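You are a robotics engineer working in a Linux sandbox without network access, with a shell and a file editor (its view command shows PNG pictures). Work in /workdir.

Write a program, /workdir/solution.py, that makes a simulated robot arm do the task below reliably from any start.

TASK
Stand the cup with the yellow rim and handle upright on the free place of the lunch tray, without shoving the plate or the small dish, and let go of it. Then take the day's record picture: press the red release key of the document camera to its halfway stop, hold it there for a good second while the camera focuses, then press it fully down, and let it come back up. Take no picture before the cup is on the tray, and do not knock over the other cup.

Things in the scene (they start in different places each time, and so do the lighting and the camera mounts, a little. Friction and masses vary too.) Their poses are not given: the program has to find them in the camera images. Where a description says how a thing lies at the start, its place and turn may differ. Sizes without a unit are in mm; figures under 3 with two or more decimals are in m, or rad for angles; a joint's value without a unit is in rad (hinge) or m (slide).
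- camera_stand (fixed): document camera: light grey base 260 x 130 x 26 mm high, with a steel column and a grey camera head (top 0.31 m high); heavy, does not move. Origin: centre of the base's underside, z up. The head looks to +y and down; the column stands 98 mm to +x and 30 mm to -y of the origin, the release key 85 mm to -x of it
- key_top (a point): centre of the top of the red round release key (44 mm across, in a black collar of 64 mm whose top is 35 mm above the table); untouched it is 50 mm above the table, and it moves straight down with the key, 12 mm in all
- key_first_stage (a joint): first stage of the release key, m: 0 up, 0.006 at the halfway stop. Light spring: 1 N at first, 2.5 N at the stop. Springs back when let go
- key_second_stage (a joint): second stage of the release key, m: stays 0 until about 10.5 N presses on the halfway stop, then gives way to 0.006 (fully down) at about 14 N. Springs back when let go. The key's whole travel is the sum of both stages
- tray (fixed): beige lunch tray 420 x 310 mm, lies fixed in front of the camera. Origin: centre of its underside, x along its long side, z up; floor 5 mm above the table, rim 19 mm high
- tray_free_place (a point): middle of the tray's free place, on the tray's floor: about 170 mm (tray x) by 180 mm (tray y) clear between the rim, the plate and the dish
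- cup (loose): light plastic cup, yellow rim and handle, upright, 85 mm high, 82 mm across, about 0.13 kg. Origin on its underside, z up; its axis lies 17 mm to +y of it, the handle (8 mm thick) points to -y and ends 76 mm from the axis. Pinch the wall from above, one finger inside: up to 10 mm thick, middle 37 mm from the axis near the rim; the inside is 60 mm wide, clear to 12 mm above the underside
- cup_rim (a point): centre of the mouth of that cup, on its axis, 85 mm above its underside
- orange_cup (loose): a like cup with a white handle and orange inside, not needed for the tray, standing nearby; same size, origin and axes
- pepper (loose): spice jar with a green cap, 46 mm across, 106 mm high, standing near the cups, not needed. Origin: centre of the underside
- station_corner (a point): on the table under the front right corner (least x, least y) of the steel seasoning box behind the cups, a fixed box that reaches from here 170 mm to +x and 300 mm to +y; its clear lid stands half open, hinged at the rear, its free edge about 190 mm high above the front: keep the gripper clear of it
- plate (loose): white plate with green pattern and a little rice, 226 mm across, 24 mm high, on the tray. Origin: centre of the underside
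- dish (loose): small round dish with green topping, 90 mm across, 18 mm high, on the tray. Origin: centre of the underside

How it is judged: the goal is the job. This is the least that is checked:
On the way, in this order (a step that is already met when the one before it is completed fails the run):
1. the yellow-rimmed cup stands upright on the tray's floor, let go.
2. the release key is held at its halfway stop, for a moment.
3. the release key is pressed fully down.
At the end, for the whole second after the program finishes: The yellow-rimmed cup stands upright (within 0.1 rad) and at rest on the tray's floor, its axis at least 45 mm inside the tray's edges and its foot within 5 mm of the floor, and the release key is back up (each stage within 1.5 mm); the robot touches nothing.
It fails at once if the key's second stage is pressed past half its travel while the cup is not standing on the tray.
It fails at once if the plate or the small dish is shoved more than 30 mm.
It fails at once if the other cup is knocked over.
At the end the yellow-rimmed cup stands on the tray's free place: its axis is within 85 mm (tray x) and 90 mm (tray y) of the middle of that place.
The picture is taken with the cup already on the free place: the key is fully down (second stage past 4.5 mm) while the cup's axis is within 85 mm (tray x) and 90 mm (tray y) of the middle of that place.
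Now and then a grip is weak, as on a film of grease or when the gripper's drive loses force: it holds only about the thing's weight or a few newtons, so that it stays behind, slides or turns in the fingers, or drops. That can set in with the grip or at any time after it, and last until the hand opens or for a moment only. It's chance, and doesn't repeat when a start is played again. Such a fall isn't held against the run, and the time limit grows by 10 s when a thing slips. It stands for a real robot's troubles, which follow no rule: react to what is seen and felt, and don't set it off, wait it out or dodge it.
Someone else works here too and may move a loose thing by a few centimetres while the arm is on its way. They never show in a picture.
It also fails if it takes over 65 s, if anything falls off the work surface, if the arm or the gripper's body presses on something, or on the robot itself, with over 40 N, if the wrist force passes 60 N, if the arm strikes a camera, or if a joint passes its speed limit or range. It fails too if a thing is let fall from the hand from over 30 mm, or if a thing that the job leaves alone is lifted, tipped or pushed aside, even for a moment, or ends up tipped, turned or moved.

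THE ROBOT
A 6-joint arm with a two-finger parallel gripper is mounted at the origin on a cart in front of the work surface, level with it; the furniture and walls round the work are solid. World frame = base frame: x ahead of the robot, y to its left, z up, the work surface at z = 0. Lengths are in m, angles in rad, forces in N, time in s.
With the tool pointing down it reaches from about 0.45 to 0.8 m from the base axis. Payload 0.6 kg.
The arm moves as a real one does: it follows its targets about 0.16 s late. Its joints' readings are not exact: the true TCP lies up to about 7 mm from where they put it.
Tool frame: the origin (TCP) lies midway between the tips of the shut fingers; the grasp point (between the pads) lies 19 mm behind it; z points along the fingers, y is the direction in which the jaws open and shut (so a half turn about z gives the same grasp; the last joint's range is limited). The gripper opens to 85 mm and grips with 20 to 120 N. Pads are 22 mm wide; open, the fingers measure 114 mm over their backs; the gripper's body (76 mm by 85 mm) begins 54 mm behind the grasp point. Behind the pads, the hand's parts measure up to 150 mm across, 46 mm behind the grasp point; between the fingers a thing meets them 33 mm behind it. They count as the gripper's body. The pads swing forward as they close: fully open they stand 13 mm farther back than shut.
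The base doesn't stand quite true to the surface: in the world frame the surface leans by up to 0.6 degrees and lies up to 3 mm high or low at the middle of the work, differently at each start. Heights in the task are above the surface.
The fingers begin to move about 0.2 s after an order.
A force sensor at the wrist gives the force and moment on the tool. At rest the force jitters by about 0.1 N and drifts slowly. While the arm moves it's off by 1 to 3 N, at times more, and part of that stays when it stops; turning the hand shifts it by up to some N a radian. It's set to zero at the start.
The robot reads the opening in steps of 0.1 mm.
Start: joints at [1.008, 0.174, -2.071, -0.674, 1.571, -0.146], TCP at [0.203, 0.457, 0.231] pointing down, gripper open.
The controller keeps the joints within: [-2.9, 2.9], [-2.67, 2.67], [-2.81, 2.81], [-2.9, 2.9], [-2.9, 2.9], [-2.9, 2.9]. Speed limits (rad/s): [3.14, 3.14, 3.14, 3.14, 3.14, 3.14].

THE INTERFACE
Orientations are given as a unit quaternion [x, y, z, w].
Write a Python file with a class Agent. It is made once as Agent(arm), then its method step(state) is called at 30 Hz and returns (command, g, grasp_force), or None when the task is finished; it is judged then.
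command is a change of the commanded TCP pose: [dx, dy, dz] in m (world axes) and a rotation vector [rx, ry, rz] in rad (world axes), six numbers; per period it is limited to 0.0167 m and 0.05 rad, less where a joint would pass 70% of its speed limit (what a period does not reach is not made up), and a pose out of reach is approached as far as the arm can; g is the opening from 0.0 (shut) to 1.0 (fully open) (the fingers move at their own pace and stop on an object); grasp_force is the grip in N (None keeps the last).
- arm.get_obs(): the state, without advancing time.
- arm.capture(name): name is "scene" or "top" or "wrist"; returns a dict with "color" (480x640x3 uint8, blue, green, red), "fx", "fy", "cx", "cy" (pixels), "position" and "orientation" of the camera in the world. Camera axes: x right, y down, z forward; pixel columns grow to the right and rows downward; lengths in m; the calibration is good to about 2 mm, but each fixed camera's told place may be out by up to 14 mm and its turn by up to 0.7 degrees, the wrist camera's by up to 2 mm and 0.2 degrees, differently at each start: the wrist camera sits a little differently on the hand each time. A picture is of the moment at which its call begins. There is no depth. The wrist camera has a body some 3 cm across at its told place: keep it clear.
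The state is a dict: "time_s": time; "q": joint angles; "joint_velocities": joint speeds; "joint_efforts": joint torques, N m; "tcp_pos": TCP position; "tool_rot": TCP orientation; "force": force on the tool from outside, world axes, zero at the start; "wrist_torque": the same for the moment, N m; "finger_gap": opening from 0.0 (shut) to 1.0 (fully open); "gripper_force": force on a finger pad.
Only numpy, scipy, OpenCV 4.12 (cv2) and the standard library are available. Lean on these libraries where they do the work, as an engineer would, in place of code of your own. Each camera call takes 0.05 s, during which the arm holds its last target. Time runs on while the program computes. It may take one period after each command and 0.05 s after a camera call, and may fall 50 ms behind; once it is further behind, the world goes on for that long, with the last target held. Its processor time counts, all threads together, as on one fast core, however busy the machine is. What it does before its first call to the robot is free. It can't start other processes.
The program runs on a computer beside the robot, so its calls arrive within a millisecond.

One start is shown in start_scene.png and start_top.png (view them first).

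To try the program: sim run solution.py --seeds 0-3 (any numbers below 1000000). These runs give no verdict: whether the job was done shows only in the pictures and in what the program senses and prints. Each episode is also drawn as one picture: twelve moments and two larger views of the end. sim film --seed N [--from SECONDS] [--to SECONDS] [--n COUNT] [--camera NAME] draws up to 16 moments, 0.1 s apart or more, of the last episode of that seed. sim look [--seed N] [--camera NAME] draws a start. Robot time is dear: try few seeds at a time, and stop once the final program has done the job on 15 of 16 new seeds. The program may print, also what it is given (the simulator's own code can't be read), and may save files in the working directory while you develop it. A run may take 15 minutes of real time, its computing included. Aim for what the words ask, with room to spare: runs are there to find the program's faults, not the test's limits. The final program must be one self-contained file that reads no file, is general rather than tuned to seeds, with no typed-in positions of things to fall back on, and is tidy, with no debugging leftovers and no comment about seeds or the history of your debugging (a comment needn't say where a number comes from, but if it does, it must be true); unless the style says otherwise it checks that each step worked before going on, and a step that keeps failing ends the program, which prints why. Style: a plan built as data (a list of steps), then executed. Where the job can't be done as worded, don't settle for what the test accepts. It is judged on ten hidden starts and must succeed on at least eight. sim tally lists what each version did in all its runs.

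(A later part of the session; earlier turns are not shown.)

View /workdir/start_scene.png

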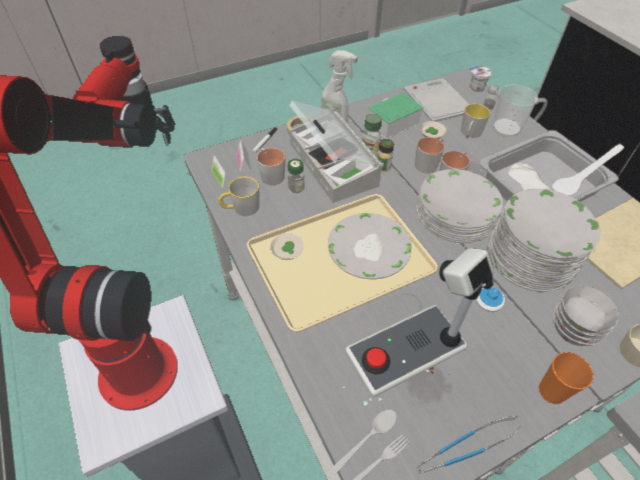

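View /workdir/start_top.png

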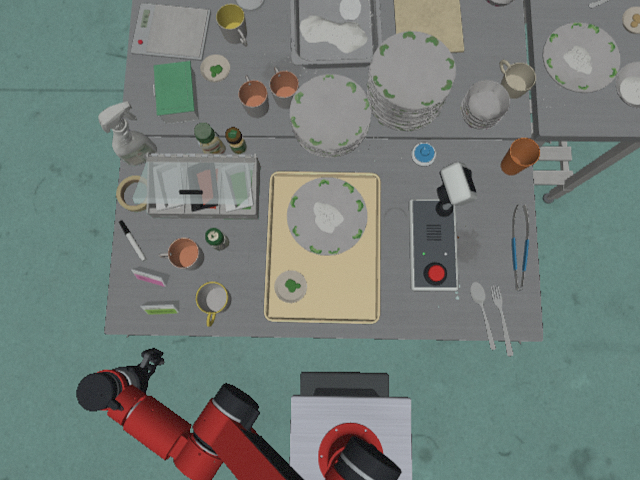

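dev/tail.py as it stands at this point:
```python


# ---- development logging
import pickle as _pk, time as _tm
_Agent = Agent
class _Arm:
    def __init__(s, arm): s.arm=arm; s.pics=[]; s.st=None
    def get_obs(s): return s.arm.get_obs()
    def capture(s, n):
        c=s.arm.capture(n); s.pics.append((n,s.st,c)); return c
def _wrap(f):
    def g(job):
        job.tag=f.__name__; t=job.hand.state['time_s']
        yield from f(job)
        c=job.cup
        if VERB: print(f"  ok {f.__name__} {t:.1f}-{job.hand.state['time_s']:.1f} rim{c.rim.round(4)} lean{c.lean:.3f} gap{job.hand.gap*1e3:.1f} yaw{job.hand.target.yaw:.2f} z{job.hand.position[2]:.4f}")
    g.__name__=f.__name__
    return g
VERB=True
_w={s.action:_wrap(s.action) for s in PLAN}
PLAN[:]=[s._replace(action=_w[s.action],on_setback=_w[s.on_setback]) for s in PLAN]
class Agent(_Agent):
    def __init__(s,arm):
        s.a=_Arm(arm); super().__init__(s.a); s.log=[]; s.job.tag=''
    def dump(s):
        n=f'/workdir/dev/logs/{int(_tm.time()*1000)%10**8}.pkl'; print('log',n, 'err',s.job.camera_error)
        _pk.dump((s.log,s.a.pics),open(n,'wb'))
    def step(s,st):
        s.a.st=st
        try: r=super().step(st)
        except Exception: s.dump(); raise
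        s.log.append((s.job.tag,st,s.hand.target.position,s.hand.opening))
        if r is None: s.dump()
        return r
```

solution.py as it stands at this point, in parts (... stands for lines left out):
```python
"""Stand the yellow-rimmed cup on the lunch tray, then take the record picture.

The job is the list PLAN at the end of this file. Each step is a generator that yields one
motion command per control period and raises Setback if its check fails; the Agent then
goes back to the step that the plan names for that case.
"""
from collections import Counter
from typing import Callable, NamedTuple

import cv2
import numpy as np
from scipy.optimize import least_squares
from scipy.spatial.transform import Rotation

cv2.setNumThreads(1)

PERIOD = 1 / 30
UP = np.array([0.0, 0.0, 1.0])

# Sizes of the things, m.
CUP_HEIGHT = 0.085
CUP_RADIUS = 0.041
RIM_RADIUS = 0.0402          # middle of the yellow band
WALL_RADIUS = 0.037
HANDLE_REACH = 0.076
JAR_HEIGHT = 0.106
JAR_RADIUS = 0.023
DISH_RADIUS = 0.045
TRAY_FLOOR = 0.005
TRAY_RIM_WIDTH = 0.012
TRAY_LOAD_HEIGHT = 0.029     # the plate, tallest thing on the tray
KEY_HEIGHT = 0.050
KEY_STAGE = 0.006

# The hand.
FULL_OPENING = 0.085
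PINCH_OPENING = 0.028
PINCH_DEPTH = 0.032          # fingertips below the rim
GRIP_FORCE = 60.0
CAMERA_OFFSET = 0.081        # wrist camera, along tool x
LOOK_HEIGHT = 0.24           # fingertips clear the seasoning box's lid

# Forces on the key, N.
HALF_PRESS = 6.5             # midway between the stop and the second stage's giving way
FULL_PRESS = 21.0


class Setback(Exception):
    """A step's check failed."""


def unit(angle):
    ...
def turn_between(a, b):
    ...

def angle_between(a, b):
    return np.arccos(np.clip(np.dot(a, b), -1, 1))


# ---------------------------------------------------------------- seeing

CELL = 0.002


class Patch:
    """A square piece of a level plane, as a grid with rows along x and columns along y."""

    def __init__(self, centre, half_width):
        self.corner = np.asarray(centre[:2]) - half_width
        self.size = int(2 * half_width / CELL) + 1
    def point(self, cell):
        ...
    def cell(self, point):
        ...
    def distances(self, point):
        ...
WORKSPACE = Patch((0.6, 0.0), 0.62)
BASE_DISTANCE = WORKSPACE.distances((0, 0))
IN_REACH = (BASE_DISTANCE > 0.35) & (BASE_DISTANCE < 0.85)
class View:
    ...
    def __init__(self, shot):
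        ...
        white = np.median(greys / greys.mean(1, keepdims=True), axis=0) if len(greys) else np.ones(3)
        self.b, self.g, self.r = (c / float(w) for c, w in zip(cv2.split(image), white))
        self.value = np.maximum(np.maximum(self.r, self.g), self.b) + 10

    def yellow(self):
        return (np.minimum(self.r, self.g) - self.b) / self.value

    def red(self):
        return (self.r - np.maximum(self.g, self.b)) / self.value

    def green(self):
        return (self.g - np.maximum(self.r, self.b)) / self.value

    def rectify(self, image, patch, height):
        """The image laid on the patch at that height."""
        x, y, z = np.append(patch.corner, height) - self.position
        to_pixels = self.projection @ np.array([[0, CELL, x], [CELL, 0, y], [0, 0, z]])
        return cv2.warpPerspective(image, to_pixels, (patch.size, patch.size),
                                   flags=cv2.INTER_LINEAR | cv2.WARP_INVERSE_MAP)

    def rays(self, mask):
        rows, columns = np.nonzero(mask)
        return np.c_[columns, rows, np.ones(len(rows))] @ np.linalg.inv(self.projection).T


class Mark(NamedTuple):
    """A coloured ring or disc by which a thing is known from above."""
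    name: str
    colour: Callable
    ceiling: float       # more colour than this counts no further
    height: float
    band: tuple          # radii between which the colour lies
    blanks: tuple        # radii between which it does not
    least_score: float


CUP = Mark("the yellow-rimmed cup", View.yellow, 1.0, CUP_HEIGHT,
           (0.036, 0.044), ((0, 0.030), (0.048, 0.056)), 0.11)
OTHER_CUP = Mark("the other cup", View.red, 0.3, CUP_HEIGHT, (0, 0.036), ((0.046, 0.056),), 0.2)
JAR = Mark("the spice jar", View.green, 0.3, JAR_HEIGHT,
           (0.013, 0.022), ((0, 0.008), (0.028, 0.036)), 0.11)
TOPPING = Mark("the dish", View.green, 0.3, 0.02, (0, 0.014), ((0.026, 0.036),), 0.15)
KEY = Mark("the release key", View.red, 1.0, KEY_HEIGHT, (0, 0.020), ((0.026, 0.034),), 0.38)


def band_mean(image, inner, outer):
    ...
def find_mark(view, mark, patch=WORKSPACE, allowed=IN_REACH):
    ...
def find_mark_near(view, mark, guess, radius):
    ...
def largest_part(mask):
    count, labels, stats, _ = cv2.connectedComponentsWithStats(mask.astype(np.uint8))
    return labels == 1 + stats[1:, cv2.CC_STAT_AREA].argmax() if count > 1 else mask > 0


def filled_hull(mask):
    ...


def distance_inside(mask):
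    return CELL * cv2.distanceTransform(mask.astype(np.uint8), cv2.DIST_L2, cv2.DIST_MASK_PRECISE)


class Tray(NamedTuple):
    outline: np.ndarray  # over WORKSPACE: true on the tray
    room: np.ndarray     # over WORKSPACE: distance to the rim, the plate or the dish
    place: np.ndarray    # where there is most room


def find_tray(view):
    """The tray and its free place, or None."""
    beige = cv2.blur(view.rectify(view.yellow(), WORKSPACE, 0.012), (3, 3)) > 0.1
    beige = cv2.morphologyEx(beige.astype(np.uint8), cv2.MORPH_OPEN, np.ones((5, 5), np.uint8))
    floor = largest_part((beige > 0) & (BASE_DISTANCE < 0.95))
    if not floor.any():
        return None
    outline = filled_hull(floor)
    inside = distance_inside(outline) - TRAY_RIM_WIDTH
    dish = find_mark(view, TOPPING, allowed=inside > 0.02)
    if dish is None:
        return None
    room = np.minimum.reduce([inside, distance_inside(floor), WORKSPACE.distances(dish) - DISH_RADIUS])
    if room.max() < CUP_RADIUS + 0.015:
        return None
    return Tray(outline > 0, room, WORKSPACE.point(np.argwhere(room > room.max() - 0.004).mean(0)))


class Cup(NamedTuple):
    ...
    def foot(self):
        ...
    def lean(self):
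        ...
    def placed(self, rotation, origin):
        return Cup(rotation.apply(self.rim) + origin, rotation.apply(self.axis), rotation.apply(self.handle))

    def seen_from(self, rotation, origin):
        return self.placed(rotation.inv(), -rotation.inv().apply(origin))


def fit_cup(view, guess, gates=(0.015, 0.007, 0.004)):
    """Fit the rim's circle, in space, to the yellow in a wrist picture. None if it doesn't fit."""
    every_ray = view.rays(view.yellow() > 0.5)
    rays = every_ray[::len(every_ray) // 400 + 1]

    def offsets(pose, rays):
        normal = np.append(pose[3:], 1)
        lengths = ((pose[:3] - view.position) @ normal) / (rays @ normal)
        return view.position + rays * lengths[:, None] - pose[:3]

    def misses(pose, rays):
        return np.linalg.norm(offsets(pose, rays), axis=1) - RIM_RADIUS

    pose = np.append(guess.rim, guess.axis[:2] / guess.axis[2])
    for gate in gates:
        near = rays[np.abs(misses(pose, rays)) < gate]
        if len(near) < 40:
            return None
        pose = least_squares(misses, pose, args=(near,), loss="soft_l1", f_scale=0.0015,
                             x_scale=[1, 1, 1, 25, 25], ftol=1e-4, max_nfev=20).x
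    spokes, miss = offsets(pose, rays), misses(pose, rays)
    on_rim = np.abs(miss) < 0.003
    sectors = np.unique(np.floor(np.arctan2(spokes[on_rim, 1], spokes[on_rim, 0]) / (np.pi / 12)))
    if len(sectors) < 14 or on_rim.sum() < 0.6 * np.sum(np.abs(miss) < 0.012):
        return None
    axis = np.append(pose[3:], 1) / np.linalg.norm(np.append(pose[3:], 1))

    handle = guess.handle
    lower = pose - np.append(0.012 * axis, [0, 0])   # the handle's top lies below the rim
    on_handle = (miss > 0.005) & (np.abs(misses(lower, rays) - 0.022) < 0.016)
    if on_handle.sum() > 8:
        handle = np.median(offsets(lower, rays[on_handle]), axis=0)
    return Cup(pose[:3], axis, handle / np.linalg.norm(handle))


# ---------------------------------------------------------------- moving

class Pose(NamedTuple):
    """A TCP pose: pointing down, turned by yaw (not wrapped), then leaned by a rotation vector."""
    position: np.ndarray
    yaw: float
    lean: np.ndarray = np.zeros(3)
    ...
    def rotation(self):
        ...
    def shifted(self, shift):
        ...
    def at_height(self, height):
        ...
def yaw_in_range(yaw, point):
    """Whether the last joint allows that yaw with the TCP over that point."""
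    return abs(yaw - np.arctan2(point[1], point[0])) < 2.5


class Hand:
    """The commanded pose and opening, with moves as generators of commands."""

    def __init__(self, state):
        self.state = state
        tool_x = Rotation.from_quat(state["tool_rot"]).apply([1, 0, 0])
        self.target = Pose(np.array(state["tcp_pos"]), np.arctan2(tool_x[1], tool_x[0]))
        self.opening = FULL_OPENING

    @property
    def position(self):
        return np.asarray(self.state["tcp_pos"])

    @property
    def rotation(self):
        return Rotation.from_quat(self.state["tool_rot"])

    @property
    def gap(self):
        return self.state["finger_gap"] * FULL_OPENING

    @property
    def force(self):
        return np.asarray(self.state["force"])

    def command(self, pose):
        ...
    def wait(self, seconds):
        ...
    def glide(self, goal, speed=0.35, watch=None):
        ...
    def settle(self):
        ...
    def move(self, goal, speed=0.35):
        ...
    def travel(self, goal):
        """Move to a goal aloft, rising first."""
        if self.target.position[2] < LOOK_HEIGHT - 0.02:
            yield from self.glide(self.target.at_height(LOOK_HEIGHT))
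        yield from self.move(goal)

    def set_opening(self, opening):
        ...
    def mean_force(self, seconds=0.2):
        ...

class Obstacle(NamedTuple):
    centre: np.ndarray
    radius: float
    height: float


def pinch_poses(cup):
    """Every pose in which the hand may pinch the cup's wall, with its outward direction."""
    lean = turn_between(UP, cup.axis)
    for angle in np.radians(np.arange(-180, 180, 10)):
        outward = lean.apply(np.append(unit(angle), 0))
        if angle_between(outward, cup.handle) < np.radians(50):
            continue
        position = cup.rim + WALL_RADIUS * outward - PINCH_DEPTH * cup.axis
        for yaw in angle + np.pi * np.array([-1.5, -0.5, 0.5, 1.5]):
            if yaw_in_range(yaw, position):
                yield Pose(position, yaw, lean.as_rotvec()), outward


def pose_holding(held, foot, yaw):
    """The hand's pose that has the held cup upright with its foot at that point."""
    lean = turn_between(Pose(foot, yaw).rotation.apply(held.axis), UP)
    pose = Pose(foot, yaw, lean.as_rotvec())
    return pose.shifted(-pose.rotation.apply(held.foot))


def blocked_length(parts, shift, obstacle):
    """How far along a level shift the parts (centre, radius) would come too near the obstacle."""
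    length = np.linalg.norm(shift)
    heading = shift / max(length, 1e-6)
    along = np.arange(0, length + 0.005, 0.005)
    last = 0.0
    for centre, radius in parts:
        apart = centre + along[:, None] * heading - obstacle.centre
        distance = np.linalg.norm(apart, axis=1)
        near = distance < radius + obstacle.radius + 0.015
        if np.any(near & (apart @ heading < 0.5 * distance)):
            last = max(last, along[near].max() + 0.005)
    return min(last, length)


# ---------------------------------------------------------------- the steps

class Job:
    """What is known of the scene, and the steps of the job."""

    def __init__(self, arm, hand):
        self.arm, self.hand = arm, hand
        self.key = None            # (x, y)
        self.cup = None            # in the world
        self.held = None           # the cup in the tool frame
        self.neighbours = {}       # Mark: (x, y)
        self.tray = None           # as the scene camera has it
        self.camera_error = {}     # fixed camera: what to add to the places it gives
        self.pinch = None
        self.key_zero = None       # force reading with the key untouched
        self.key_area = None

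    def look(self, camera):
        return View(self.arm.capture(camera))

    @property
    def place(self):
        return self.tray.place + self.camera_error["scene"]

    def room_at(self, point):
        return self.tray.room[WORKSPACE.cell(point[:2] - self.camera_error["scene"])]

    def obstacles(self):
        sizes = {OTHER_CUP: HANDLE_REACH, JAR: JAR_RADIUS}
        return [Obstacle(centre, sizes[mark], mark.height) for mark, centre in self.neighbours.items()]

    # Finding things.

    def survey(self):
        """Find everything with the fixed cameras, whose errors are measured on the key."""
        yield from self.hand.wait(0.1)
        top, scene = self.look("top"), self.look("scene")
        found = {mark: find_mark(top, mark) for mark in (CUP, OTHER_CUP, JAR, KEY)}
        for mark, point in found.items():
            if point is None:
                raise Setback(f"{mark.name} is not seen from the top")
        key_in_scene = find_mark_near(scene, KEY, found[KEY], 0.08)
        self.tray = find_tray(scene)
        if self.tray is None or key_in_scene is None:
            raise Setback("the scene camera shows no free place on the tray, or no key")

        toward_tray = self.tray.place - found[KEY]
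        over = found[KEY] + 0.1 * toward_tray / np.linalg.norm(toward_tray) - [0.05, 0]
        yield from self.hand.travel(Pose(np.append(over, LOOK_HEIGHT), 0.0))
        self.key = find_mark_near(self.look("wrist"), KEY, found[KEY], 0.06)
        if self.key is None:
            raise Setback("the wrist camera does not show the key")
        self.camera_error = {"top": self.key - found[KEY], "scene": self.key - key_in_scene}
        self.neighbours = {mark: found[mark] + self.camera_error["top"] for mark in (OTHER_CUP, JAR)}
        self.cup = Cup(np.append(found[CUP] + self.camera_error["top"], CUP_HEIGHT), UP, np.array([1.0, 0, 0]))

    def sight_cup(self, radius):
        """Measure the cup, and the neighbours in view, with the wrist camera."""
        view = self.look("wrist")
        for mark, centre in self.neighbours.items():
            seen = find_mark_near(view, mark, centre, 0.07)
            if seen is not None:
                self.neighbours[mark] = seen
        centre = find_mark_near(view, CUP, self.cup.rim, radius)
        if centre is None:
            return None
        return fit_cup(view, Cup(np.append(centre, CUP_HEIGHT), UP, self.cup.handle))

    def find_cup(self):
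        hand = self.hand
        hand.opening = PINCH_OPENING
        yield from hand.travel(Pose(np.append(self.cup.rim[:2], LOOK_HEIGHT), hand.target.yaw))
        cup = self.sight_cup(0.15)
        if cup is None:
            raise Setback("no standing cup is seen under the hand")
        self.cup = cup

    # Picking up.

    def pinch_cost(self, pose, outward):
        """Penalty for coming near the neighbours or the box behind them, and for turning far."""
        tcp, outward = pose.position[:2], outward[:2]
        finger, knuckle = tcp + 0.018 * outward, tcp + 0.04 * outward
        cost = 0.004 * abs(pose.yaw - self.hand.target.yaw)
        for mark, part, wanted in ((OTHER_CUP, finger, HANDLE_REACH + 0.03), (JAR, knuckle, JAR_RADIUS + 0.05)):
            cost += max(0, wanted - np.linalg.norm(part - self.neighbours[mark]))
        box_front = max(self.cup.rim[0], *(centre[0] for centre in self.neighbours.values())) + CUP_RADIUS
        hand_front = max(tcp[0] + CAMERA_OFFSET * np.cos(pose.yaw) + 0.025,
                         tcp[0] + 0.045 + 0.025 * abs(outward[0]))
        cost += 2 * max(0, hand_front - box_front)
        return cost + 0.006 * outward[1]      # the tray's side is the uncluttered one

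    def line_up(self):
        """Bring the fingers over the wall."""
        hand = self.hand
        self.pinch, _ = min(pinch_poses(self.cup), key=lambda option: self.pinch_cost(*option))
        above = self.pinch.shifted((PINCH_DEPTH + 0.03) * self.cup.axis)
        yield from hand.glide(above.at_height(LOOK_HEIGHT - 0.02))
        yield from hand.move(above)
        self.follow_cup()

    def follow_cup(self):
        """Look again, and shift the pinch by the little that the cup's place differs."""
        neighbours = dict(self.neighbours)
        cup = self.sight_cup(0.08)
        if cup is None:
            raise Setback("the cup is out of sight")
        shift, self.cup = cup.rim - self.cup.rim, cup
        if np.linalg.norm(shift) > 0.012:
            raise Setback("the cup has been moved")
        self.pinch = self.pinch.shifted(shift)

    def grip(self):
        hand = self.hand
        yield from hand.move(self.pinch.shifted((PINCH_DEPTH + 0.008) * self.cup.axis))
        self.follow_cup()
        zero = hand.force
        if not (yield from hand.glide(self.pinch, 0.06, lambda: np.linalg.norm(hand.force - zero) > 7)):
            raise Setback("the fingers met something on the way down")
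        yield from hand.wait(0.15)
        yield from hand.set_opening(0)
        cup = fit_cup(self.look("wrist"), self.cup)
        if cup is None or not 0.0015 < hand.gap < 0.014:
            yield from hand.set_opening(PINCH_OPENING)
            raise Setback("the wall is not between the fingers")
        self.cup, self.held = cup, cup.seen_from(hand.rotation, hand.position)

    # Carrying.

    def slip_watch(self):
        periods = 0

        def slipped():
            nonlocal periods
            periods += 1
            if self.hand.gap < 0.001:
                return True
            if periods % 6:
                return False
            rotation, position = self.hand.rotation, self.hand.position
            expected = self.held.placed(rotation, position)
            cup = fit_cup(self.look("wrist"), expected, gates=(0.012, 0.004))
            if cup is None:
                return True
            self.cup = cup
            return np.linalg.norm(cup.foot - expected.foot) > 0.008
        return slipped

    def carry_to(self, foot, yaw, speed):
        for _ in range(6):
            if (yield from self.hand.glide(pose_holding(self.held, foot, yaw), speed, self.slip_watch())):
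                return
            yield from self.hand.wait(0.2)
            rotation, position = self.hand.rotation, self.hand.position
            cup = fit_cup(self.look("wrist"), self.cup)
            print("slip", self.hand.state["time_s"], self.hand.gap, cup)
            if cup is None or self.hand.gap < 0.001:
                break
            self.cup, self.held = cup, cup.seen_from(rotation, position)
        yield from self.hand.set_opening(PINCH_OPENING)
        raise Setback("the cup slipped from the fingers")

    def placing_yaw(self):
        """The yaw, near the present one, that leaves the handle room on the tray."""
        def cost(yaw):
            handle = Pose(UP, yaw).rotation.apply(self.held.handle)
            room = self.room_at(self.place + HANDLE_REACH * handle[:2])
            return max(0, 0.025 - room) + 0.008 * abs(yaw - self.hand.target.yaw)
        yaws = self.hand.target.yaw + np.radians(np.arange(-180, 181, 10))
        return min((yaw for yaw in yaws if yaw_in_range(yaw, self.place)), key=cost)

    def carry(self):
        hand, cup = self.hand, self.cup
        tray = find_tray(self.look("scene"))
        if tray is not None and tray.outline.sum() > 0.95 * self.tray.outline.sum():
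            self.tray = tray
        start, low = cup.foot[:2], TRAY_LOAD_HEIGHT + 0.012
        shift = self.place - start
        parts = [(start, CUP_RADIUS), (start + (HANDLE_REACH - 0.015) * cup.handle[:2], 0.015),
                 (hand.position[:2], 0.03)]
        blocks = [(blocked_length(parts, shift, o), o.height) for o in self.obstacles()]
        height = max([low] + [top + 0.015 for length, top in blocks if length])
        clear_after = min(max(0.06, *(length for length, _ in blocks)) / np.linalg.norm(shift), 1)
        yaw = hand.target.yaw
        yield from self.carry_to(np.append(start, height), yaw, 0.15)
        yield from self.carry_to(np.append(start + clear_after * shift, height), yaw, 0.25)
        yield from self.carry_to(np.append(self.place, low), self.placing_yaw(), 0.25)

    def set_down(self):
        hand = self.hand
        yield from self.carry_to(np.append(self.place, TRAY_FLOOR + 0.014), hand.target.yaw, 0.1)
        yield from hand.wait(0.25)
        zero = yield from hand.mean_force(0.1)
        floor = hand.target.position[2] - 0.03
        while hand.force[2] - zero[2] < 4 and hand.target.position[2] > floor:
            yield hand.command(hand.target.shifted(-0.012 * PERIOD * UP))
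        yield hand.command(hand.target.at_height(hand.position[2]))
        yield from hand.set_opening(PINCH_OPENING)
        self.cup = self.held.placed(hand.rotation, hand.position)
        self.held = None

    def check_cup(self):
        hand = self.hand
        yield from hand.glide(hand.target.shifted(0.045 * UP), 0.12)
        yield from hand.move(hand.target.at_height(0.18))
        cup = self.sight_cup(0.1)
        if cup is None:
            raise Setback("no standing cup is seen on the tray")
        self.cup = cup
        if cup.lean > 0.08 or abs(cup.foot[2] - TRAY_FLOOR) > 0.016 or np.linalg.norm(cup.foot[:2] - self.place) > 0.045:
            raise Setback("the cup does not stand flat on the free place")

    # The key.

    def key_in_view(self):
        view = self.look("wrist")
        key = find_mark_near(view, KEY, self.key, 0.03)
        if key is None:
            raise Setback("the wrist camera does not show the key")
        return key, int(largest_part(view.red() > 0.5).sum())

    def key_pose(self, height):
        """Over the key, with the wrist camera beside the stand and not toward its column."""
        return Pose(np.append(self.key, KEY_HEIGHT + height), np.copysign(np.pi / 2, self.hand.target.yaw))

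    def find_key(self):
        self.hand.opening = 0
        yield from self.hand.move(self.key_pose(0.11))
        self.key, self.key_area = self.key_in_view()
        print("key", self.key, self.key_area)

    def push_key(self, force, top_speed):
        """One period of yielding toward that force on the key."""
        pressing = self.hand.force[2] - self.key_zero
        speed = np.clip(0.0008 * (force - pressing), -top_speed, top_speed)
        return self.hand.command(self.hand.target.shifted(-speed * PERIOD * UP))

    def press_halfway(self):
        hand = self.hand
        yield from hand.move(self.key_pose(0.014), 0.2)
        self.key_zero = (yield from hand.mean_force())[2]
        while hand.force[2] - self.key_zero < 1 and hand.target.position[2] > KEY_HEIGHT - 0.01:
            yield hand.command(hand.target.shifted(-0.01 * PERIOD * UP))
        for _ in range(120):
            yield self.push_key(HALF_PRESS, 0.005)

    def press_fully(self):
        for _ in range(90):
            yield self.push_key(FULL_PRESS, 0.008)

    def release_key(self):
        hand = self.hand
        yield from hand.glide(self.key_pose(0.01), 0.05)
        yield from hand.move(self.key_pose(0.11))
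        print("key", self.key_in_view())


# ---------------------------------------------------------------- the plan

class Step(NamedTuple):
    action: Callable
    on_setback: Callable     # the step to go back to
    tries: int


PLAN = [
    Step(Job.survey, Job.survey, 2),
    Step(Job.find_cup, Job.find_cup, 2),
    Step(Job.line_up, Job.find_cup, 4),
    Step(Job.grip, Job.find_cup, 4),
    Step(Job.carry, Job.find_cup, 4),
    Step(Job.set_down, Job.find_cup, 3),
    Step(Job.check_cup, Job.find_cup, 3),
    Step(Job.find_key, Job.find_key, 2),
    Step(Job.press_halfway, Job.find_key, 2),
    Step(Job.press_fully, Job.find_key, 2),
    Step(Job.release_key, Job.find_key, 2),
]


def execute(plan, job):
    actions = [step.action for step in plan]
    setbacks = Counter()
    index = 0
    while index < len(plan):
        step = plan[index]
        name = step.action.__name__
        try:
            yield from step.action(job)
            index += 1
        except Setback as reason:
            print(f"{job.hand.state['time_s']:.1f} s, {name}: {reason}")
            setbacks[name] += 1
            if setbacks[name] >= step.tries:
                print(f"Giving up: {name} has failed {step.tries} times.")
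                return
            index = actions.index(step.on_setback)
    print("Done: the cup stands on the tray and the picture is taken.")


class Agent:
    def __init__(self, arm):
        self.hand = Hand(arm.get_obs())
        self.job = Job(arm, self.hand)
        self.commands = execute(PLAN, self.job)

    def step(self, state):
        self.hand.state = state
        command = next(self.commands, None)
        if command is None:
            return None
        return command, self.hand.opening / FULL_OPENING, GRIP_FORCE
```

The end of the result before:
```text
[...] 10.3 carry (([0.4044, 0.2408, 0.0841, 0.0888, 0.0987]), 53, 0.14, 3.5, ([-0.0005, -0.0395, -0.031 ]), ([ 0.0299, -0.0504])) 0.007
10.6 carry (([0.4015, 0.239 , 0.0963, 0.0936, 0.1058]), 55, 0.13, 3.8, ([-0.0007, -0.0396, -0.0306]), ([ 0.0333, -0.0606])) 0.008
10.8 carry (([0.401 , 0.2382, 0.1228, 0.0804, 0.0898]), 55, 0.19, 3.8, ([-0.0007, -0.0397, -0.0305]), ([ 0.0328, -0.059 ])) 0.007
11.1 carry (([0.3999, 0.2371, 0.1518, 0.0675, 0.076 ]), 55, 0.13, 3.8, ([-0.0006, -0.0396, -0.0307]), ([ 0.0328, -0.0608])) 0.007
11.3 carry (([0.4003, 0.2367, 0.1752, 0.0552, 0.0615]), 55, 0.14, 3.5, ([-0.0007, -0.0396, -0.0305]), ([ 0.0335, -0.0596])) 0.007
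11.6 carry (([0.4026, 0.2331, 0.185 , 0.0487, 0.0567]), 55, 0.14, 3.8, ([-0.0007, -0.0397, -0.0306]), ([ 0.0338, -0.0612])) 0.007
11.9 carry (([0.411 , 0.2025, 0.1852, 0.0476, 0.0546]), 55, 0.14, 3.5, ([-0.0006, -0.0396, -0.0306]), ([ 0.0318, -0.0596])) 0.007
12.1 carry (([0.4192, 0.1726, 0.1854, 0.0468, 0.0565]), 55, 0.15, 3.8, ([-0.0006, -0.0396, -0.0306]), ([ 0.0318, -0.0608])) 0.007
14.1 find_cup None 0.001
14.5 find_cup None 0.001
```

```bash
cd /workdir; cat > dev/edit1.py <<'E'
s=open('solution.py').read()
def sub(a,b):
    global s
    assert s.count(a)==1,(a,s.count(a)); s=s.replace(a,b)
def between(a,b,new):
    global s
    i=s.index(a); j=s.index(b,i); s=s[:i]+new+s[j:]
sub("WALL_RADIUS = 0.037\n","WALL_RADIUS = 0.0385         # middle of the wall at the rim\nWALL_FLARE = 0.06            # rad\n")
sub("PINCH_DEPTH = 0.032 ","PINCH_DEPTH = 0.036 ")
sub("TRAY_LOAD_HEIGHT = 0.029     # the plate, tallest thing on the tray\n","")
sub("LOOK_HEIGHT = 0.24           # fingertips clear the seasoning box's lid\n","""LOOK_HEIGHT = 0.24           # fingertips clear the seasoning box's lid
WIDE_LOOK_HEIGHT = 0.36      # fingertips clear the document camera's head
CARRY_HEIGHT = 0.038         # the cup's foot clears the tray's rim, the dish and the plate
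CLEARANCE = 0.015            # between the carried cup and its neighbours
""")
sub("HALF_PRESS = 6.5             # midway between the stop and the second stage's giving way\nFULL_PRESS = 21.0\n",
"HALF_PRESS = 6.0             # the stop is met at 2.5, the second stage gives way at 10.5\nFULL_PRESS = 20.0            # fully down at 14\nFOCUS_TIME = 1.6             # s\n")
sub('''    def red(self):''','''    def deep_yellow(self):
        """The cup's yellow seen from close by, without the tray's beige."""
        return (self.yellow() > 0.47).astype(np.float32)

    def red(self):''')
sub('''    def rays(self, mask):
        rows, columns = np.nonzero(mask)
        return np.c_[columns, rows, np.ones(len(rows))] @ np.linalg.inv(self.projection).T
''','''    def sample(self, image, points):
        """The image's values at a two-dimensional array of points in space; 0 outside the picture."""
        pixels = (points - self.position) @ self.projection.T
        return cv2.remap(image, (pixels[..., :2] / pixels[..., 2:]).astype(np.float32), None, cv2.INTER_LINEAR)

    def shows(self, centre, radius):
        """Whether a level disc lies wholly in the picture."""
        return self.sample(np.ones_like(self.value), centre + radius * COMPASS[None]).all()
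''')
sub("CELL = 0.002\n","CELL = 0.002\nCOMPASS = np.array([np.append(unit(angle), 0) for angle in np.radians(np.arange(0, 360, 4))])\n")
sub('''OTHER_CUP = Mark(''','''CUP_CLOSE_BY = CUP._replace(colour=View.deep_yellow, band=(0.033, 0.047),
                            blanks=((0, 0.028), (0.052, 0.060)), least_score=0.06)
OTHER_CUP = Mark(''')
between("def fit_cup(","# ---------------------------------------------------------------- moving",'''def fit_cup(view, guess):
    """Fit the rim's circle, in space, to the yellow band in a wrist picture. None if it doesn't fit."""
    yellow = view.yellow()

    def misses(pose, rays):
        normal = np.append(pose[3:], 1)
        lengths = ((pose[:3] - view.position) @ normal) / (rays @ normal)
        return np.linalg.norm(view.position + rays * lengths[:, None] - pose[:3], axis=1) - RIM_RADIUS

    cup, step = guess, 0.00025
    for reach in (0.012, 0.006, 0.005):
        # Only spokes that cross one narrow band count: the rest meet the handle or a finger.
        spokes = turn_between(UP, cup.axis).apply(COMPASS)
        radii = RIM_RADIUS + np.arange(-reach, reach, step)
        band = view.sample(yellow, cup.rim + spokes[:, None] * radii[:, None]) > 0.47
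        width = step * band.sum(1)
        clean = (np.diff(band, axis=1).sum(1) == 2) & ~band[:, 0] & (width > 0.0012) & (width < 0.0055)
        if clean.sum() < 28:
            return None
        middles = (band[clean] @ radii) / band[clean].sum(1)
        rays = cup.rim + spokes[clean] * middles[:, None] - view.position
        fit = least_squares(misses, np.append(cup.rim, cup.axis[:2] / cup.axis[2]), args=(rays,), loss="cauchy",
                            f_scale=0.0005, x_scale=[1, 1, 1, 25, 25], ftol=1e-4, max_nfev=20)
        normal = np.append(fit.x[3:], 1)
        cup = Cup(fit.x[:3], normal / np.linalg.norm(normal), guess.handle)
    return cup if np.median(np.abs(fit.fun)) < 0.0005 else None


def search_cup(view, guess, pivot, turns, shifts):
    """Fit the cup from the best of the guess's variants, turned about the pivot and shifted."""
    yellow = cv2.GaussianBlur(view.deep_yellow(), (0, 0), 4)
    circle = guess.rim + RIM_RADIUS * turn_between(UP, guess.axis).apply(COMPASS[::2]) - pivot
    turns = Rotation.from_rotvec(turns)
    circles = (circle @ turns.inv().as_matrix())[:, None] + (pivot + np.array(shifts))[:, None]
    scores = np.sqrt(view.sample(yellow, circles.reshape(-1, len(circle), 3))).mean(1)
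    turn, shift = divmod(int(scores.argmax()), len(shifts))
    return fit_cup(view, guess.placed(turns[turn], pivot + shifts[shift] - turns[turn].apply(pivot)))


def find_standing_cup(view, near, radius):
    """The cup within that radius of where it was, upright or leaning on something. None if not seen."""
    centre = find_mark_near(view, CUP_CLOSE_BY, near.rim, radius)
    if centre is None:
        return None
    guess = Cup(np.append(centre, CUP_HEIGHT), UP, near.handle)
    sight = (guess.rim - view.position) / (CUP_HEIGHT - view.position[2])
    leans = np.linspace(-0.4, 0.4, 5)
    turns = [(x, y, 0) for x in leans for y in leans]
    shifts = [rise * sight + (x, y, 0) for rise, x, y in product((0, 0.012, 0.024), *[(-0.004, 0, 0.004)] * 2)]
    return fit_cup(view, guess) or search_cup(view, guess, guess.rim, turns, shifts)


def find_handle(view, cup):
    """The cup with its handle's direction, from a picture taken well above it. None if not seen."""
    spokes = turn_between(UP, cup.axis).apply(COMPASS)
    points = cup.rim - 0.015 * cup.axis + spokes[:, None] * np.linspace(0.052, 0.072, 11)[:, None]
    votes = view.sample(view.deep_yellow(), points).mean(1)
    votes = uniform_filter1d(votes, 3, mode="wrap")
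    return cup._replace(handle=spokes[votes.argmax()]) if votes.max() > 0.2 else None


''')
sub("from scipy.optimize","from scipy.ndimage import uniform_filter1d\nfrom scipy.optimize")
sub("from typing","from itertools import product\nfrom typing")
between("def pinch_poses(","def execute(",'''def pinch_poses(cup):
    """Every pose in which the hand may pinch the cup's wall, with the wall's outward direction."""
    axis = cup.axis if cup.lean > 0.1 else UP
    level = turn_between(UP, axis)
    for angle in np.radians(np.arange(-180, 180, 10)):
        outward = level.apply(np.append(unit(angle), 0))
        if angle_between(outward, cup.handle) < np.radians(50):
            continue
        lean = turn_between(UP, axis + WALL_FLARE * outward)
        position = cup.rim + WALL_RADIUS * outward - PINCH_DEPTH * lean.apply(UP)
        for yaw in angle + np.pi * np.array([-1.5, -0.5, 0.5, 1.5]):
            if yaw_in_range(yaw, position):
                yield Pose(position, yaw, lean.as_rotvec()), outward


def pose_holding(held, foot, yaw):
    """The hand's pose that has the held cup's foot at that point, as upright as a modest lean allows."""
    lean = turn_between(Pose(foot, yaw).rotation.apply(held.axis), UP).as_rotvec()
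    pose = Pose(foot, yaw, lean / max(1, np.linalg.norm(lean) / 0.35))
    return pose.shifted(-pose.rotation.apply(held.foot))


def hand_front(pose):
    """How far along x the hand and its camera reach at the height of the box's lid."""
    return pose.position[0] + max(CAMERA_OFFSET * np.cos(pose.yaw) + 0.025, 0.045 + 0.025 * abs(np.sin(pose.yaw)))


def cramping(pose):
    """How much nearer to the base the pose is than the arm likes."""
    return max(0, 0.44 - np.linalg.norm(pose.position[:2]))


def way_is_free(parts, obstacles, start, end):
    """Whether discs (offset, radius) carried from start to end keep clear. One that is near must leave."""
    length = np.linalg.norm(end - start)
    heading = (end - start) / max(length, 1e-6)
    for (offset, radius), obstacle in product(parts, obstacles):
        apart = start + offset - obstacle.centre
        least = radius + obstacle.radius + CLEARANCE
        if np.linalg.norm(apart) < least:
            if apart @ heading < 0.7 * np.linalg.norm(apart):
                return False
        elif np.linalg.norm(apart + np.clip(-apart @ heading, 0, length) * heading) < least:
            return False
    return True


def plan_route(parts, obstacles, start, end, x_range):
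    """Waypoints for the cup's foot: low and round the obstacles if there is room, else over them."""
    def free(*points):
        return all(way_is_free(parts, obstacles, a, b) for a, b in zip(points, points[1:]))

    def at(height, *points):
        return [np.append(point, height) for point in points]

    if free(start, end):
        return at(CARRY_HEIGHT, start, end)
    vias = map(np.array, product(np.arange(*x_range, 0.015), np.linspace(start[1], end[1], 15)))
    for via in sorted(vias, key=lambda via: np.linalg.norm(via - start) + np.linalg.norm(end - via)):
        if free(start, via, end):
            return at(CARRY_HEIGHT, start, via, end)
    past = next((point for point in np.linspace(start, end, 25) if free(point, point, end)), end)
    height = CLEARANCE + max(o.height for o in obstacles if not way_is_free(parts, [o], start, end))
    return at(height, start, past) + at(CARRY_HEIGHT, past + 0.25 * (end - past), end)


# ---------------------------------------------------------------- the steps

class Job:
    """What is known of the scene, and the steps of the job."""

    def __init__(self, arm, hand):
        self.arm, self.hand = arm, hand
        self.key = None            # (x, y)
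        self.neighbours = {}       # Mark: (x, y)
        self.tray = None           # as the scene camera has it
        self.scene_error = None    # what to add to the scene camera's places
        self.cup = None            # in the world, as last seen
        self.held = None           # the cup in the tool frame
        self.cup_placed = False
        self.table_level = None    # as the arm's joints have it
        self.pinch = None
        self.key_area = None       # pixels, with the key up
        self.key_zero = None       # force reading with the key untouched

    def look(self, camera):
        return View(self.arm.capture(camera))

    @property
    def place(self):
        return self.tray.place + self.scene_error

    @property
    def box_front(self):
        """The seasoning box stands behind the cups and the jar, so not nearer than this x."""
        return max(self.cup.rim[0], *(centre[0] for centre in self.neighbours.values())) + CUP_RADIUS

    def on_tray_map(self, layer, point):
        return layer[WORKSPACE.cell(point[:2] - self.scene_error)]

    # Finding things.

    def survey(self):
        """Find everything with the fixed cameras, and measure their errors on the key."""
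        yield from self.hand.move(self.hand.home)
        top, scene = self.look("top"), self.look("scene")
        found = {mark: find_mark(top, mark) for mark in (CUP, OTHER_CUP, JAR, KEY)}
        for mark, point in found.items():
            if point is None:
                raise Setback(f"{mark.name} is not seen from the top")
        key_in_scene = find_mark_near(scene, KEY, found[KEY], 0.08)
        self.tray = find_tray(scene)
        if self.tray is None or key_in_scene is None:
            raise Setback("the scene camera shows no free place on the tray, or no key")

        toward_tray = self.tray.place - found[KEY]
        over = found[KEY] + 0.1 * toward_tray / np.linalg.norm(toward_tray) - [0.05, 0]
        yield from self.hand.travel(Pose(np.append(over, LOOK_HEIGHT), 0.0))
        self.key = find_mark_near(self.look("wrist"), KEY, found[KEY], 0.06)
        if self.key is None:
            raise Setback("the wrist camera does not show the key")
        top_error, self.scene_error = self.key - found[KEY], self.key - key_in_scene
        self.neighbours = {mark: found[mark] + top_error for mark in (OTHER_CUP, JAR)}
        self.cup = Cup(np.append(found[CUP] + top_error, CUP_HEIGHT), UP, COMPASS[0])

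    def update_neighbours(self, view):
        """Note where the neighbours in view are now, and return the farthest that one has moved."""
        moved = 0.0
        for mark, centre in self.neighbours.items():
            seen = find_mark_near(view, mark, centre, 0.08)
            if seen is not None and view.shows(np.append(seen, mark.height), mark.band[1] + 0.012):
                moved = max(moved, np.linalg.norm(seen - centre))
                self.neighbours[mark] = seen
        return moved

    def note_standing_cup(self, cup):
        self.cup = cup
        self.cup_placed = (cup.lean < 0.09 and abs(cup.foot[2] - TRAY_FLOOR) < 0.016
                           and np.linalg.norm(cup.rim[:2] - self.place) < 0.05)

    def look_down_on_cup(self, height):
        yaw = self.hand.target.yaw
        yield from self.hand.travel(Pose(np.append(self.cup.rim[:2] - 0.025 * unit(yaw), height), yaw))
        view = self.look("wrist")
        self.update_neighbours(view)
        cup = find_standing_cup(view, self.cup, 0.25)
        return cup and find_handle(view, cup)

    def find_cup(self):
        cup = yield from self.look_down_on_cup(LOOK_HEIGHT)
        if cup is None:
            self.cup = (yield from self.look_down_on_cup(WIDE_LOOK_HEIGHT)) or self.cup
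            cup = yield from self.look_down_on_cup(LOOK_HEIGHT)
        if cup is None:
            raise Setback("no standing cup is to be seen")
        self.note_standing_cup(cup)

    # Picking up.

    def pinch_cost(self, pose, outward):
        """Penalty for coming near the neighbours, the box or the base, and for turning far."""
        tcp = pose.position[:2]
        finger, knuckle = tcp + 0.018 * outward[:2], tcp + 0.04 * outward[:2]
        return (max(0, HANDLE_REACH + 0.03 - np.linalg.norm(finger - self.neighbours[OTHER_CUP]))
                + max(0, JAR_RADIUS + 0.05 - np.linalg.norm(knuckle - self.neighbours[JAR]))
                + 2 * max(0, hand_front(pose) - self.box_front)
                + 0.3 * cramping(pose)
                + 0.004 * abs(pose.yaw - self.hand.target.yaw)
                + 0.006 * outward[1])     # the tray's side is the uncluttered one

    def over_rim(self, height):
        return self.pinch.shifted(self.pinch.rotation.apply([0, 0, -PINCH_DEPTH - height]))

    def line_up(self):
        """Bring the fingers over the wall, and see that nothing has been moved meanwhile."""
        hand = self.hand
        hand.opening = PINCH_OPENING
        self.pinch, _ = min(pinch_poses(self.cup), key=lambda option: self.pinch_cost(*option))
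        yield from hand.glide(self.over_rim(0.04).at_height(LOOK_HEIGHT - 0.02))
        for height in (0.04, 0.008):
            yield from hand.move(self.over_rim(height))
            view = self.look("wrist")
            cup = fit_cup(view, self.cup)
            if cup is None or np.linalg.norm(cup.rim - self.cup.rim) > 0.012 or self.update_neighbours(view) > 0.015:
                raise Setback("something has been moved")
            self.pinch, self.cup = self.pinch.shifted(cup.rim - self.cup.rim), cup

    def grip(self):
        hand = self.hand
        zero = hand.force
        if not (yield from hand.glide(self.pinch, 0.07, lambda: np.linalg.norm(hand.force - zero) > 7)):
            raise Setback("the fingers met something on the way down")
        yield from hand.set_opening(0)
        if self.table_level is None:
            self.table_level = self.cup.foot[2]
        self.held = self.cup.seen_from(hand.rotation, hand.position)
        if not (hand.holds_wall and self.measure_hold()):
            yield from hand.set_opening(PINCH_OPENING)
            raise Setback("the wall is not between the fingers")

    # Carrying.

    def measure_hold(self):
        """See how the cup sits in the fingers, wherever it may have slid or turned. False if not seen."""
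        rotation, position = self.hand.rotation, self.hand.position
        view, expected = self.look("wrist"), self.held.placed(rotation, position)
        turns = rotation.apply([(x, y, 0) for x in np.linspace(-0.3, 0.3, 5) for y in np.linspace(-0.6, 0.6, 11)])
        slides = rotation.apply([(0, 0, z) for z in np.arange(-0.008, 0.04, 0.006)])
        cup = fit_cup(view, expected) or search_cup(view, expected, position, turns, slides)
        self.cup = cup or expected
        self.held = self.cup.seen_from(rotation, position)
        return cup is not None

    def carry_through(self, waypoints, yaw=None):
        """Take the cup's foot through the waypoints. False, and stopped, as soon as the cup slips."""
        hand, hold, periods = self.hand, self.held, count(1)

        def slipped():
            if hand.holds_wall and next(periods) % 5 == 0:
                self.measure_hold()
            return not hand.holds_wall or np.linalg.norm(self.held.foot - hold.foot) > 0.007

        for foot in waypoints:
            goal = pose_holding(hold, foot + self.table_level * UP, hand.target.yaw if yaw is None else yaw)
            if not (yield from hand.glide(goal, 0.22, slipped)):
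                return False
        return True

    def lower_and_let_go(self):
        """Lower the cup where it is until it is felt to stand, then open the fingers."""
        hand = self.hand
        self.cup = self.held.placed(hand.rotation, hand.position)
        on_tray = self.on_tray_map(self.tray.off_tray, self.cup.foot) == 0
        ground = self.table_level + TRAY_FLOOR * on_tray
        landed = hand.target.at_height(hand.position[2] - self.cup.foot[2] + ground)
        zero = hand.force[2]
        if hand.position[2] > landed.position[2] + 0.012:
            yield from hand.glide(landed.shifted(0.01 * UP), 0.1, lambda: hand.force[2] - zero > 6)
        while hand.force[2] - zero < 3.5 and hand.target.position[2] > landed.position[2] - 0.011:
            yield hand.command(hand.target.shifted(-0.012 * PERIOD * UP))
        yield hand.command(hand.target.at_height(hand.position[2]))
        yield from hand.set_opening(PINCH_OPENING)
        self.cup = self.held.placed(hand.rotation, hand.position)

    def withdraw(self):
        """Draw the fingers out of the cup along their own length."""
        yield from self.hand.glide(self.hand.target.shifted(self.hand.target.rotation.apply([0, 0, -0.05])), 0.15)

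    def recover_from_slip(self, route, spots):
        """Stand the cup on the nearest of the bare spots, if it is still held, for a fresh grip."""
        hand = self.hand
        for _ in range(3):
            yield from hand.wait(0.2)
            self.measure_hold()
            here = self.cup.foot[:2]
            spot = min(spots, key=lambda spot: np.linalg.norm(spot - here))
            touching = self.cup.foot[2] - self.table_level < TRAY_FLOOR + 0.004
            if not hand.holds_wall or touching or np.linalg.norm(spot - here) < 0.012:
                break
            height = max(self.cup.foot[2] - self.table_level, min(route, key=lambda p: np.linalg.norm(p[:2] - here))[2])
            if (yield from self.carry_through([np.append(here, height), np.append(spot, height)])):
                yield from hand.wait(0.25)
                break
        held = hand.holds_wall
        if held:
            yield from self.lower_and_let_go()
        yield from self.withdraw()
        raise Setback("the cup slipped in the fingers" if held else "the cup dropped from the fingers")

    def placing_yaw(self):
        """The yaw, near the present one, that leaves the handle room on the tray."""
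        def cost(yaw):
            pose = pose_holding(self.held, np.append(self.place, 0), yaw)
            tip = self.place + HANDLE_REACH * pose.rotation.apply(self.held.handle)[:2]
            return (max(0, 0.022 - self.on_tray_map(self.tray.room, tip)) + 0.3 * cramping(pose)
                    + 0.008 * abs(yaw - self.hand.target.yaw))
        yaws = self.hand.target.yaw + np.radians(np.arange(-180, 181, 10))
        return min((yaw for yaw in yaws if yaw_in_range(yaw, self.place)), key=cost)

    def route_to_place(self):
        """The cup's route, and the spots along it where the cup could be stood."""
        start = self.cup.rim[:2]
        parts = [(np.zeros(2), CUP_RADIUS), ((HANDLE_REACH - 0.012) * self.cup.handle[:2], 0.012),
                 (self.hand.position[:2] - start, 0.025)]
        obstacles = [Obstacle(self.neighbours[mark], radius, mark.height)
                     for mark, radius in ((OTHER_CUP, HANDLE_REACH), (JAR, JAR_RADIUS))]
        nearest = min(start[0], self.place[0], *(o.centre[0] for o in obstacles))
        farthest = start[0] + max(0, self.box_front - hand_front(self.hand.target))
        route = plan_route(parts, obstacles, start, self.place, (nearest, farthest + 0.001))
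        points = np.concatenate([np.linspace(a[:2], b[:2], 30) for a, b in zip(route, route[1:])])
        bare = [point for point in points if way_is_free(parts, obstacles, point, point)
                and max(self.on_tray_map(layer, point) for layer in (self.tray.room, self.tray.off_tray)) > 0.045]
        return route, [self.place, *bare] + [start] * (self.cup.lean < 0.15)

    def carry(self):
        tray = find_tray(self.look("scene"))      # the plate or the dish may have been moved
        if tray is not None and np.linalg.norm(tray.place - self.tray.place) < 0.04:
            self.tray = tray
        route, spots = self.route_to_place()
        if not ((yield from self.carry_through(route))
                and (yield from self.carry_through(route[-1:], self.placing_yaw()))):
            yield from self.recover_from_slip(route, spots)

    def set_down(self):
        """Stand the cup, let go, and see from above that it stands on the free place."""
        hand = self.hand
        yield from hand.wait(0.2)
        self.measure_hold()
        if hand.holds_wall:
            yield from self.lower_and_let_go()
        yield from self.withdraw()
        yield from hand.move(hand.target.at_height(0.18))
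        cup = find_standing_cup(self.look("wrist"), self.cup, 0.1)
        if cup is not None:
            self.note_standing_cup(cup)
        if not self.cup_placed:
            raise Setback("the cup does not stand flat on the free place")

    # The key.

    def key_pose(self, height):
        """Over the key, with the wrist camera beside the stand and not toward its column."""
        return Pose(np.append(self.key, KEY_HEIGHT + height), np.copysign(np.pi / 2, self.hand.target.yaw))

    def look_at_key(self):
        """Note the key's place, and return its area in the picture scaled to a standard distance."""
        yield from self.hand.move(self.key_pose(0.11))
        view = self.look("wrist")
        key = find_mark_near(view, KEY, self.key, 0.03)
        if key is None:
            raise Setback("the wrist camera does not show the key")
        self.key = key
        patch = Patch(key, 0.035)
        return view.rectify((view.red() > 0.5).astype(np.float32), patch, KEY_HEIGHT).sum()

    def find_key(self):
        hand = self.hand
        if hand.target.position[2] < KEY_HEIGHT + 0.1:
            yield from hand.glide(hand.target.at_height(KEY_HEIGHT + 0.11))
        hand.opening = 0
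        self.key_area = yield from self.look_at_key()

    @property
    def key_force(self):
        return self.hand.force[2] - self.key_zero

    def push_key(self, force):
        """One period of moving toward that force on the key; faster while the key is not felt."""
        if self.hand.target.position[2] < KEY_HEIGHT - 2 * KEY_STAGE - 0.018:
            raise Setback("the key is not felt where it was seen")
        speed = 0.008 if self.key_force < 0.7 else np.clip(0.0006 * (force - self.key_force), -0.006, 0.006)
        return self.hand.command(self.hand.target.shifted(-speed * PERIOD * UP))

    def hold_key(self, force, tolerance, seconds):
        """Push until the force has stayed near that value, and the key still, for so long."""
        heights = []
        for _ in range(round((seconds + 9) / PERIOD)):
            yield self.push_key(force)
            height = self.hand.position[2]
            steady = abs(self.key_force - force) < tolerance and (not heights or abs(height - heights[0]) < 0.0005)
            heights = heights + [height] if steady else []
            if len(heights) * PERIOD >= seconds:
                return
        raise Setback(f"the key does not hold steady at {force:.0f} N")

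    def press_halfway(self):
        yield from self.hand.move(self.key_pose(0.013), 0.2)
        self.key_zero = (yield from self.hand.mean_force())[2]
        yield from self.hold_key(HALF_PRESS, 2.5, FOCUS_TIME)

    def press_fully(self):
        halfway = self.hand.position[2]
        yield from self.hold_key(FULL_PRESS, 3.0, 0.4)
        if halfway - self.hand.position[2] < KEY_STAGE - 0.001:
            raise Setback("the key did not go down its second stage")

    def release_key(self):
        yield from self.hand.glide(self.key_pose(0.012), 0.06)
        if (yield from self.look_at_key()) < 0.965 * self.key_area:
            raise Setback("the key has not come back up")


# ---------------------------------------------------------------- the plan

class Step(NamedTuple):
    action: Callable
    on_setback: Callable             # the step to go back to
    tries: int
    skip_if_placed: bool = False     # a cup that slipped may already stand where it should


PLAN = [
    Step(Job.survey, on_setback=Job.survey, tries=2),
    Step(Job.find_cup, on_setback=Job.find_cup, tries=2),
    Step(Job.line_up, on_setback=Job.find_cup, tries=4, skip_if_placed=True),
    Step(Job.grip, on_setback=Job.find_cup, tries=3, skip_if_placed=True),
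    Step(Job.carry, on_setback=Job.find_cup, tries=4, skip_if_placed=True),
    Step(Job.set_down, on_setback=Job.find_cup, tries=3, skip_if_placed=True),
    Step(Job.find_key, on_setback=Job.find_key, tries=2),
    Step(Job.press_halfway, on_setback=Job.find_key, tries=2),
    Step(Job.press_fully, on_setback=Job.find_key, tries=2),
    Step(Job.release_key, on_setback=Job.release_key, tries=2),
]


''')
sub("            yield from step.action(job)\n","            if not (step.skip_if_placed and job.cup_placed):\n                yield from step.action(job)\n")
sub("import product","import count, product")
sub("    outline: np.ndarray  # over WORKSPACE: true on the tray\n    room: np.ndarray     # over WORKSPACE: distance to the rim, the plate or the dish\n    place: np.ndarray    # where",
    "    off_tray: np.ndarray   # over WORKSPACE: distance from the tray\n    room: np.ndarray       # over WORKSPACE: distance, on the tray, to its rim, the plate or the dish\n    place: np.ndarray      # where")
sub("    return Tray(outline > 0, room, WORKSPACE.point(np.argwhere(room > room.max() - 0.004).mean(0)))","    place = WORKSPACE.point(np.argwhere(room > room.max() - 0.004).mean(0))\n    return Tray(distance_inside(outline == 0), room, place)")
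sub("        self.target = Pose(np.array(state[\"tcp_pos\"])","        self.target = self.home = Pose(np.array(state[\"tcp_pos\"])")
sub('''    @property
    def force(self):''','''    @property
    def holds_wall(self):
        return 0.001 < self.gap < 0.016

    @property
    def force(self):''')
sub("    count, labels, stats, _ = cv2.connectedComponentsWithStats(mask.astype(np.uint8))\n    return labels == 1 + stats[1:, cv2.CC_STAT_AREA].argmax() if count > 1","    parts, labels, stats, _ = cv2.connectedComponentsWithStats(mask.astype(np.uint8))\n    return labels == 1 + stats[1:, cv2.CC_STAT_AREA].argmax() if parts > 1")
sub('''        """Move to a goal aloft, rising first."""
        if self.target.position[2] < LOOK_HEIGHT - 0.02:
            yield from self.glide(self.target.at_height(LOOK_HEIGHT))
''','''        """Move to a goal aloft, rising first."""
        if self.target.position[2] < LOOK_HEIGHT - 0.025:
            yield from self.glide(self.target.at_height(LOOK_HEIGHT - 0.02))
''')
open('solution.py','w').write(s)
E
python3 dev/edit1.py; sed -i "s/s.job.camera_error/s.job.scene_error/" dev/tail.py
cat >> dev/tail.py <<'E'
_pr=plan_route
def plan_route(*a):
    r=_pr(*a); print('  route',np.round(r,3).tolist()); return r
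_lk=Job.look_at_key
def _lk2(s):
    a=yield from _lk(s); print('  key area',round(float(a),1)); return a
Job.look_at_key=_lk2
E
cat > dev/t5.py <<'E'
import sys; sys.path.insert(0,'.')
from solution import *; import pickle,time
np.set_printoptions(precision=4,suppress=True,linewidth=200)
log,pics=pickle.load(open(f'dev/logs/15163268.pkl','rb'))
for n,s,c in pics:
    if n!='wrist' or not 5<s['time_s']<31.5: continue
    v=View(c); t=time.process_time()
    if s['finger_gap']>.2:
        r=find_standing_cup(v,Cup(s['tcp_pos'],UP,UP),.25); print(round(s['time_s'],1),r and find_handle(v,r),round(time.process_time()-t,3))
    elif s['time_s']<12:
        R=Rotation.from_quat(s['tool_rot']); e=Cup(np.array([0.001,-.038,-.036]),-UP,UP).placed(R,s['tcp_pos'])
        turns = R.apply([(x, y, 0) for x in np.linspace(-0.3, 0.3, 5) for y in np.linspace(-0.6, 0.6, 11)])
        slides = R.apply([(0, 0, z) for z in np.arange(-0.008, 0.04, 0.006)])
        r=search_cup(v,e,s['tcp_pos'],turns,slides); print('held',r and r.seen_from(R,s['tcp_pos'])[:2],round(time.process_time()-t,3))
E
python3 dev/t5.py
```

```text
6.3 Cup(rim=array([0.4353, 0.2963, 0.0832]), axis=array([ 0.0362, -0.0035,  0.9993]), handle=array([-0.1735,  0.9848,  0.0097])) 0.036
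8.2 Cup(rim=array([0.4355, 0.296 , 0.0843]), axis=array([ 0.0166, -0.0197,  0.9997]), handle=array([-0.2417,  0.9701,  0.0231])) 0.035
8.9 Cup(rim=array([0.4356, 0.2958, 0.0846]), axis=array([ 0.0204, -0.0198,  0.9996]), handle=array([-0.2417,  0.9701,  0.0241])) 0.031
held (array([ 0.0009, -0.0379, -0.0327]), array([ 0.0491, -0.0539, -0.9973])) 0.009
held (array([ 0.001 , -0.0378, -0.0326]), array([ 0.0444, -0.0544, -0.9975])) 0.01
held (array([ 0.001 , -0.0379, -0.0326]), array([ 0.0484, -0.0593, -0.9971])) 0.009
held (array([ 0.0006, -0.0381, -0.032 ]), array([ 0.0522, -0.0687, -0.9963])) 0.01
held (array([-0.0003, -0.0384, -0.0193]), array([ 0.0458, -0.0334, -0.9984])) 0.01
held (array([-0.0003, -0.0385, -0.0193]), array([ 0.0481, -0.0319, -0.9983])) 0.01
19.7 Cup(rim=array([ 0.5472, -0.0372,  0.0874]), axis=array([ 0.0191, -0.023 ,  0.9996]), handle=array([-0.3743,  0.9269,  0.0285])) 0.027
20.9 Cup(rim=array([ 0.547 , -0.0369,  0.0869]), axis=array([ 0.0271, -0.0218,  0.9994]), handle=array([-0.3742,  0.9269,  0.0304])) 0.029
23.4 None 0.027
24.1 Cup(rim=array([ 0.5469, -0.0367,  0.0876]), axis=array([ 0.0066, -0.0282,  0.9996]), handle=array([0.1046, 0.9941, 0.0274])) 0.026
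31.0 Cup(rim=array([ 0.5478, -0.0366,  0.0872]), axis=array([ 0.0029, -0.027 ,  0.9996]), handle=array([-0.5   ,  0.8657,  0.0248])) 0.026
```

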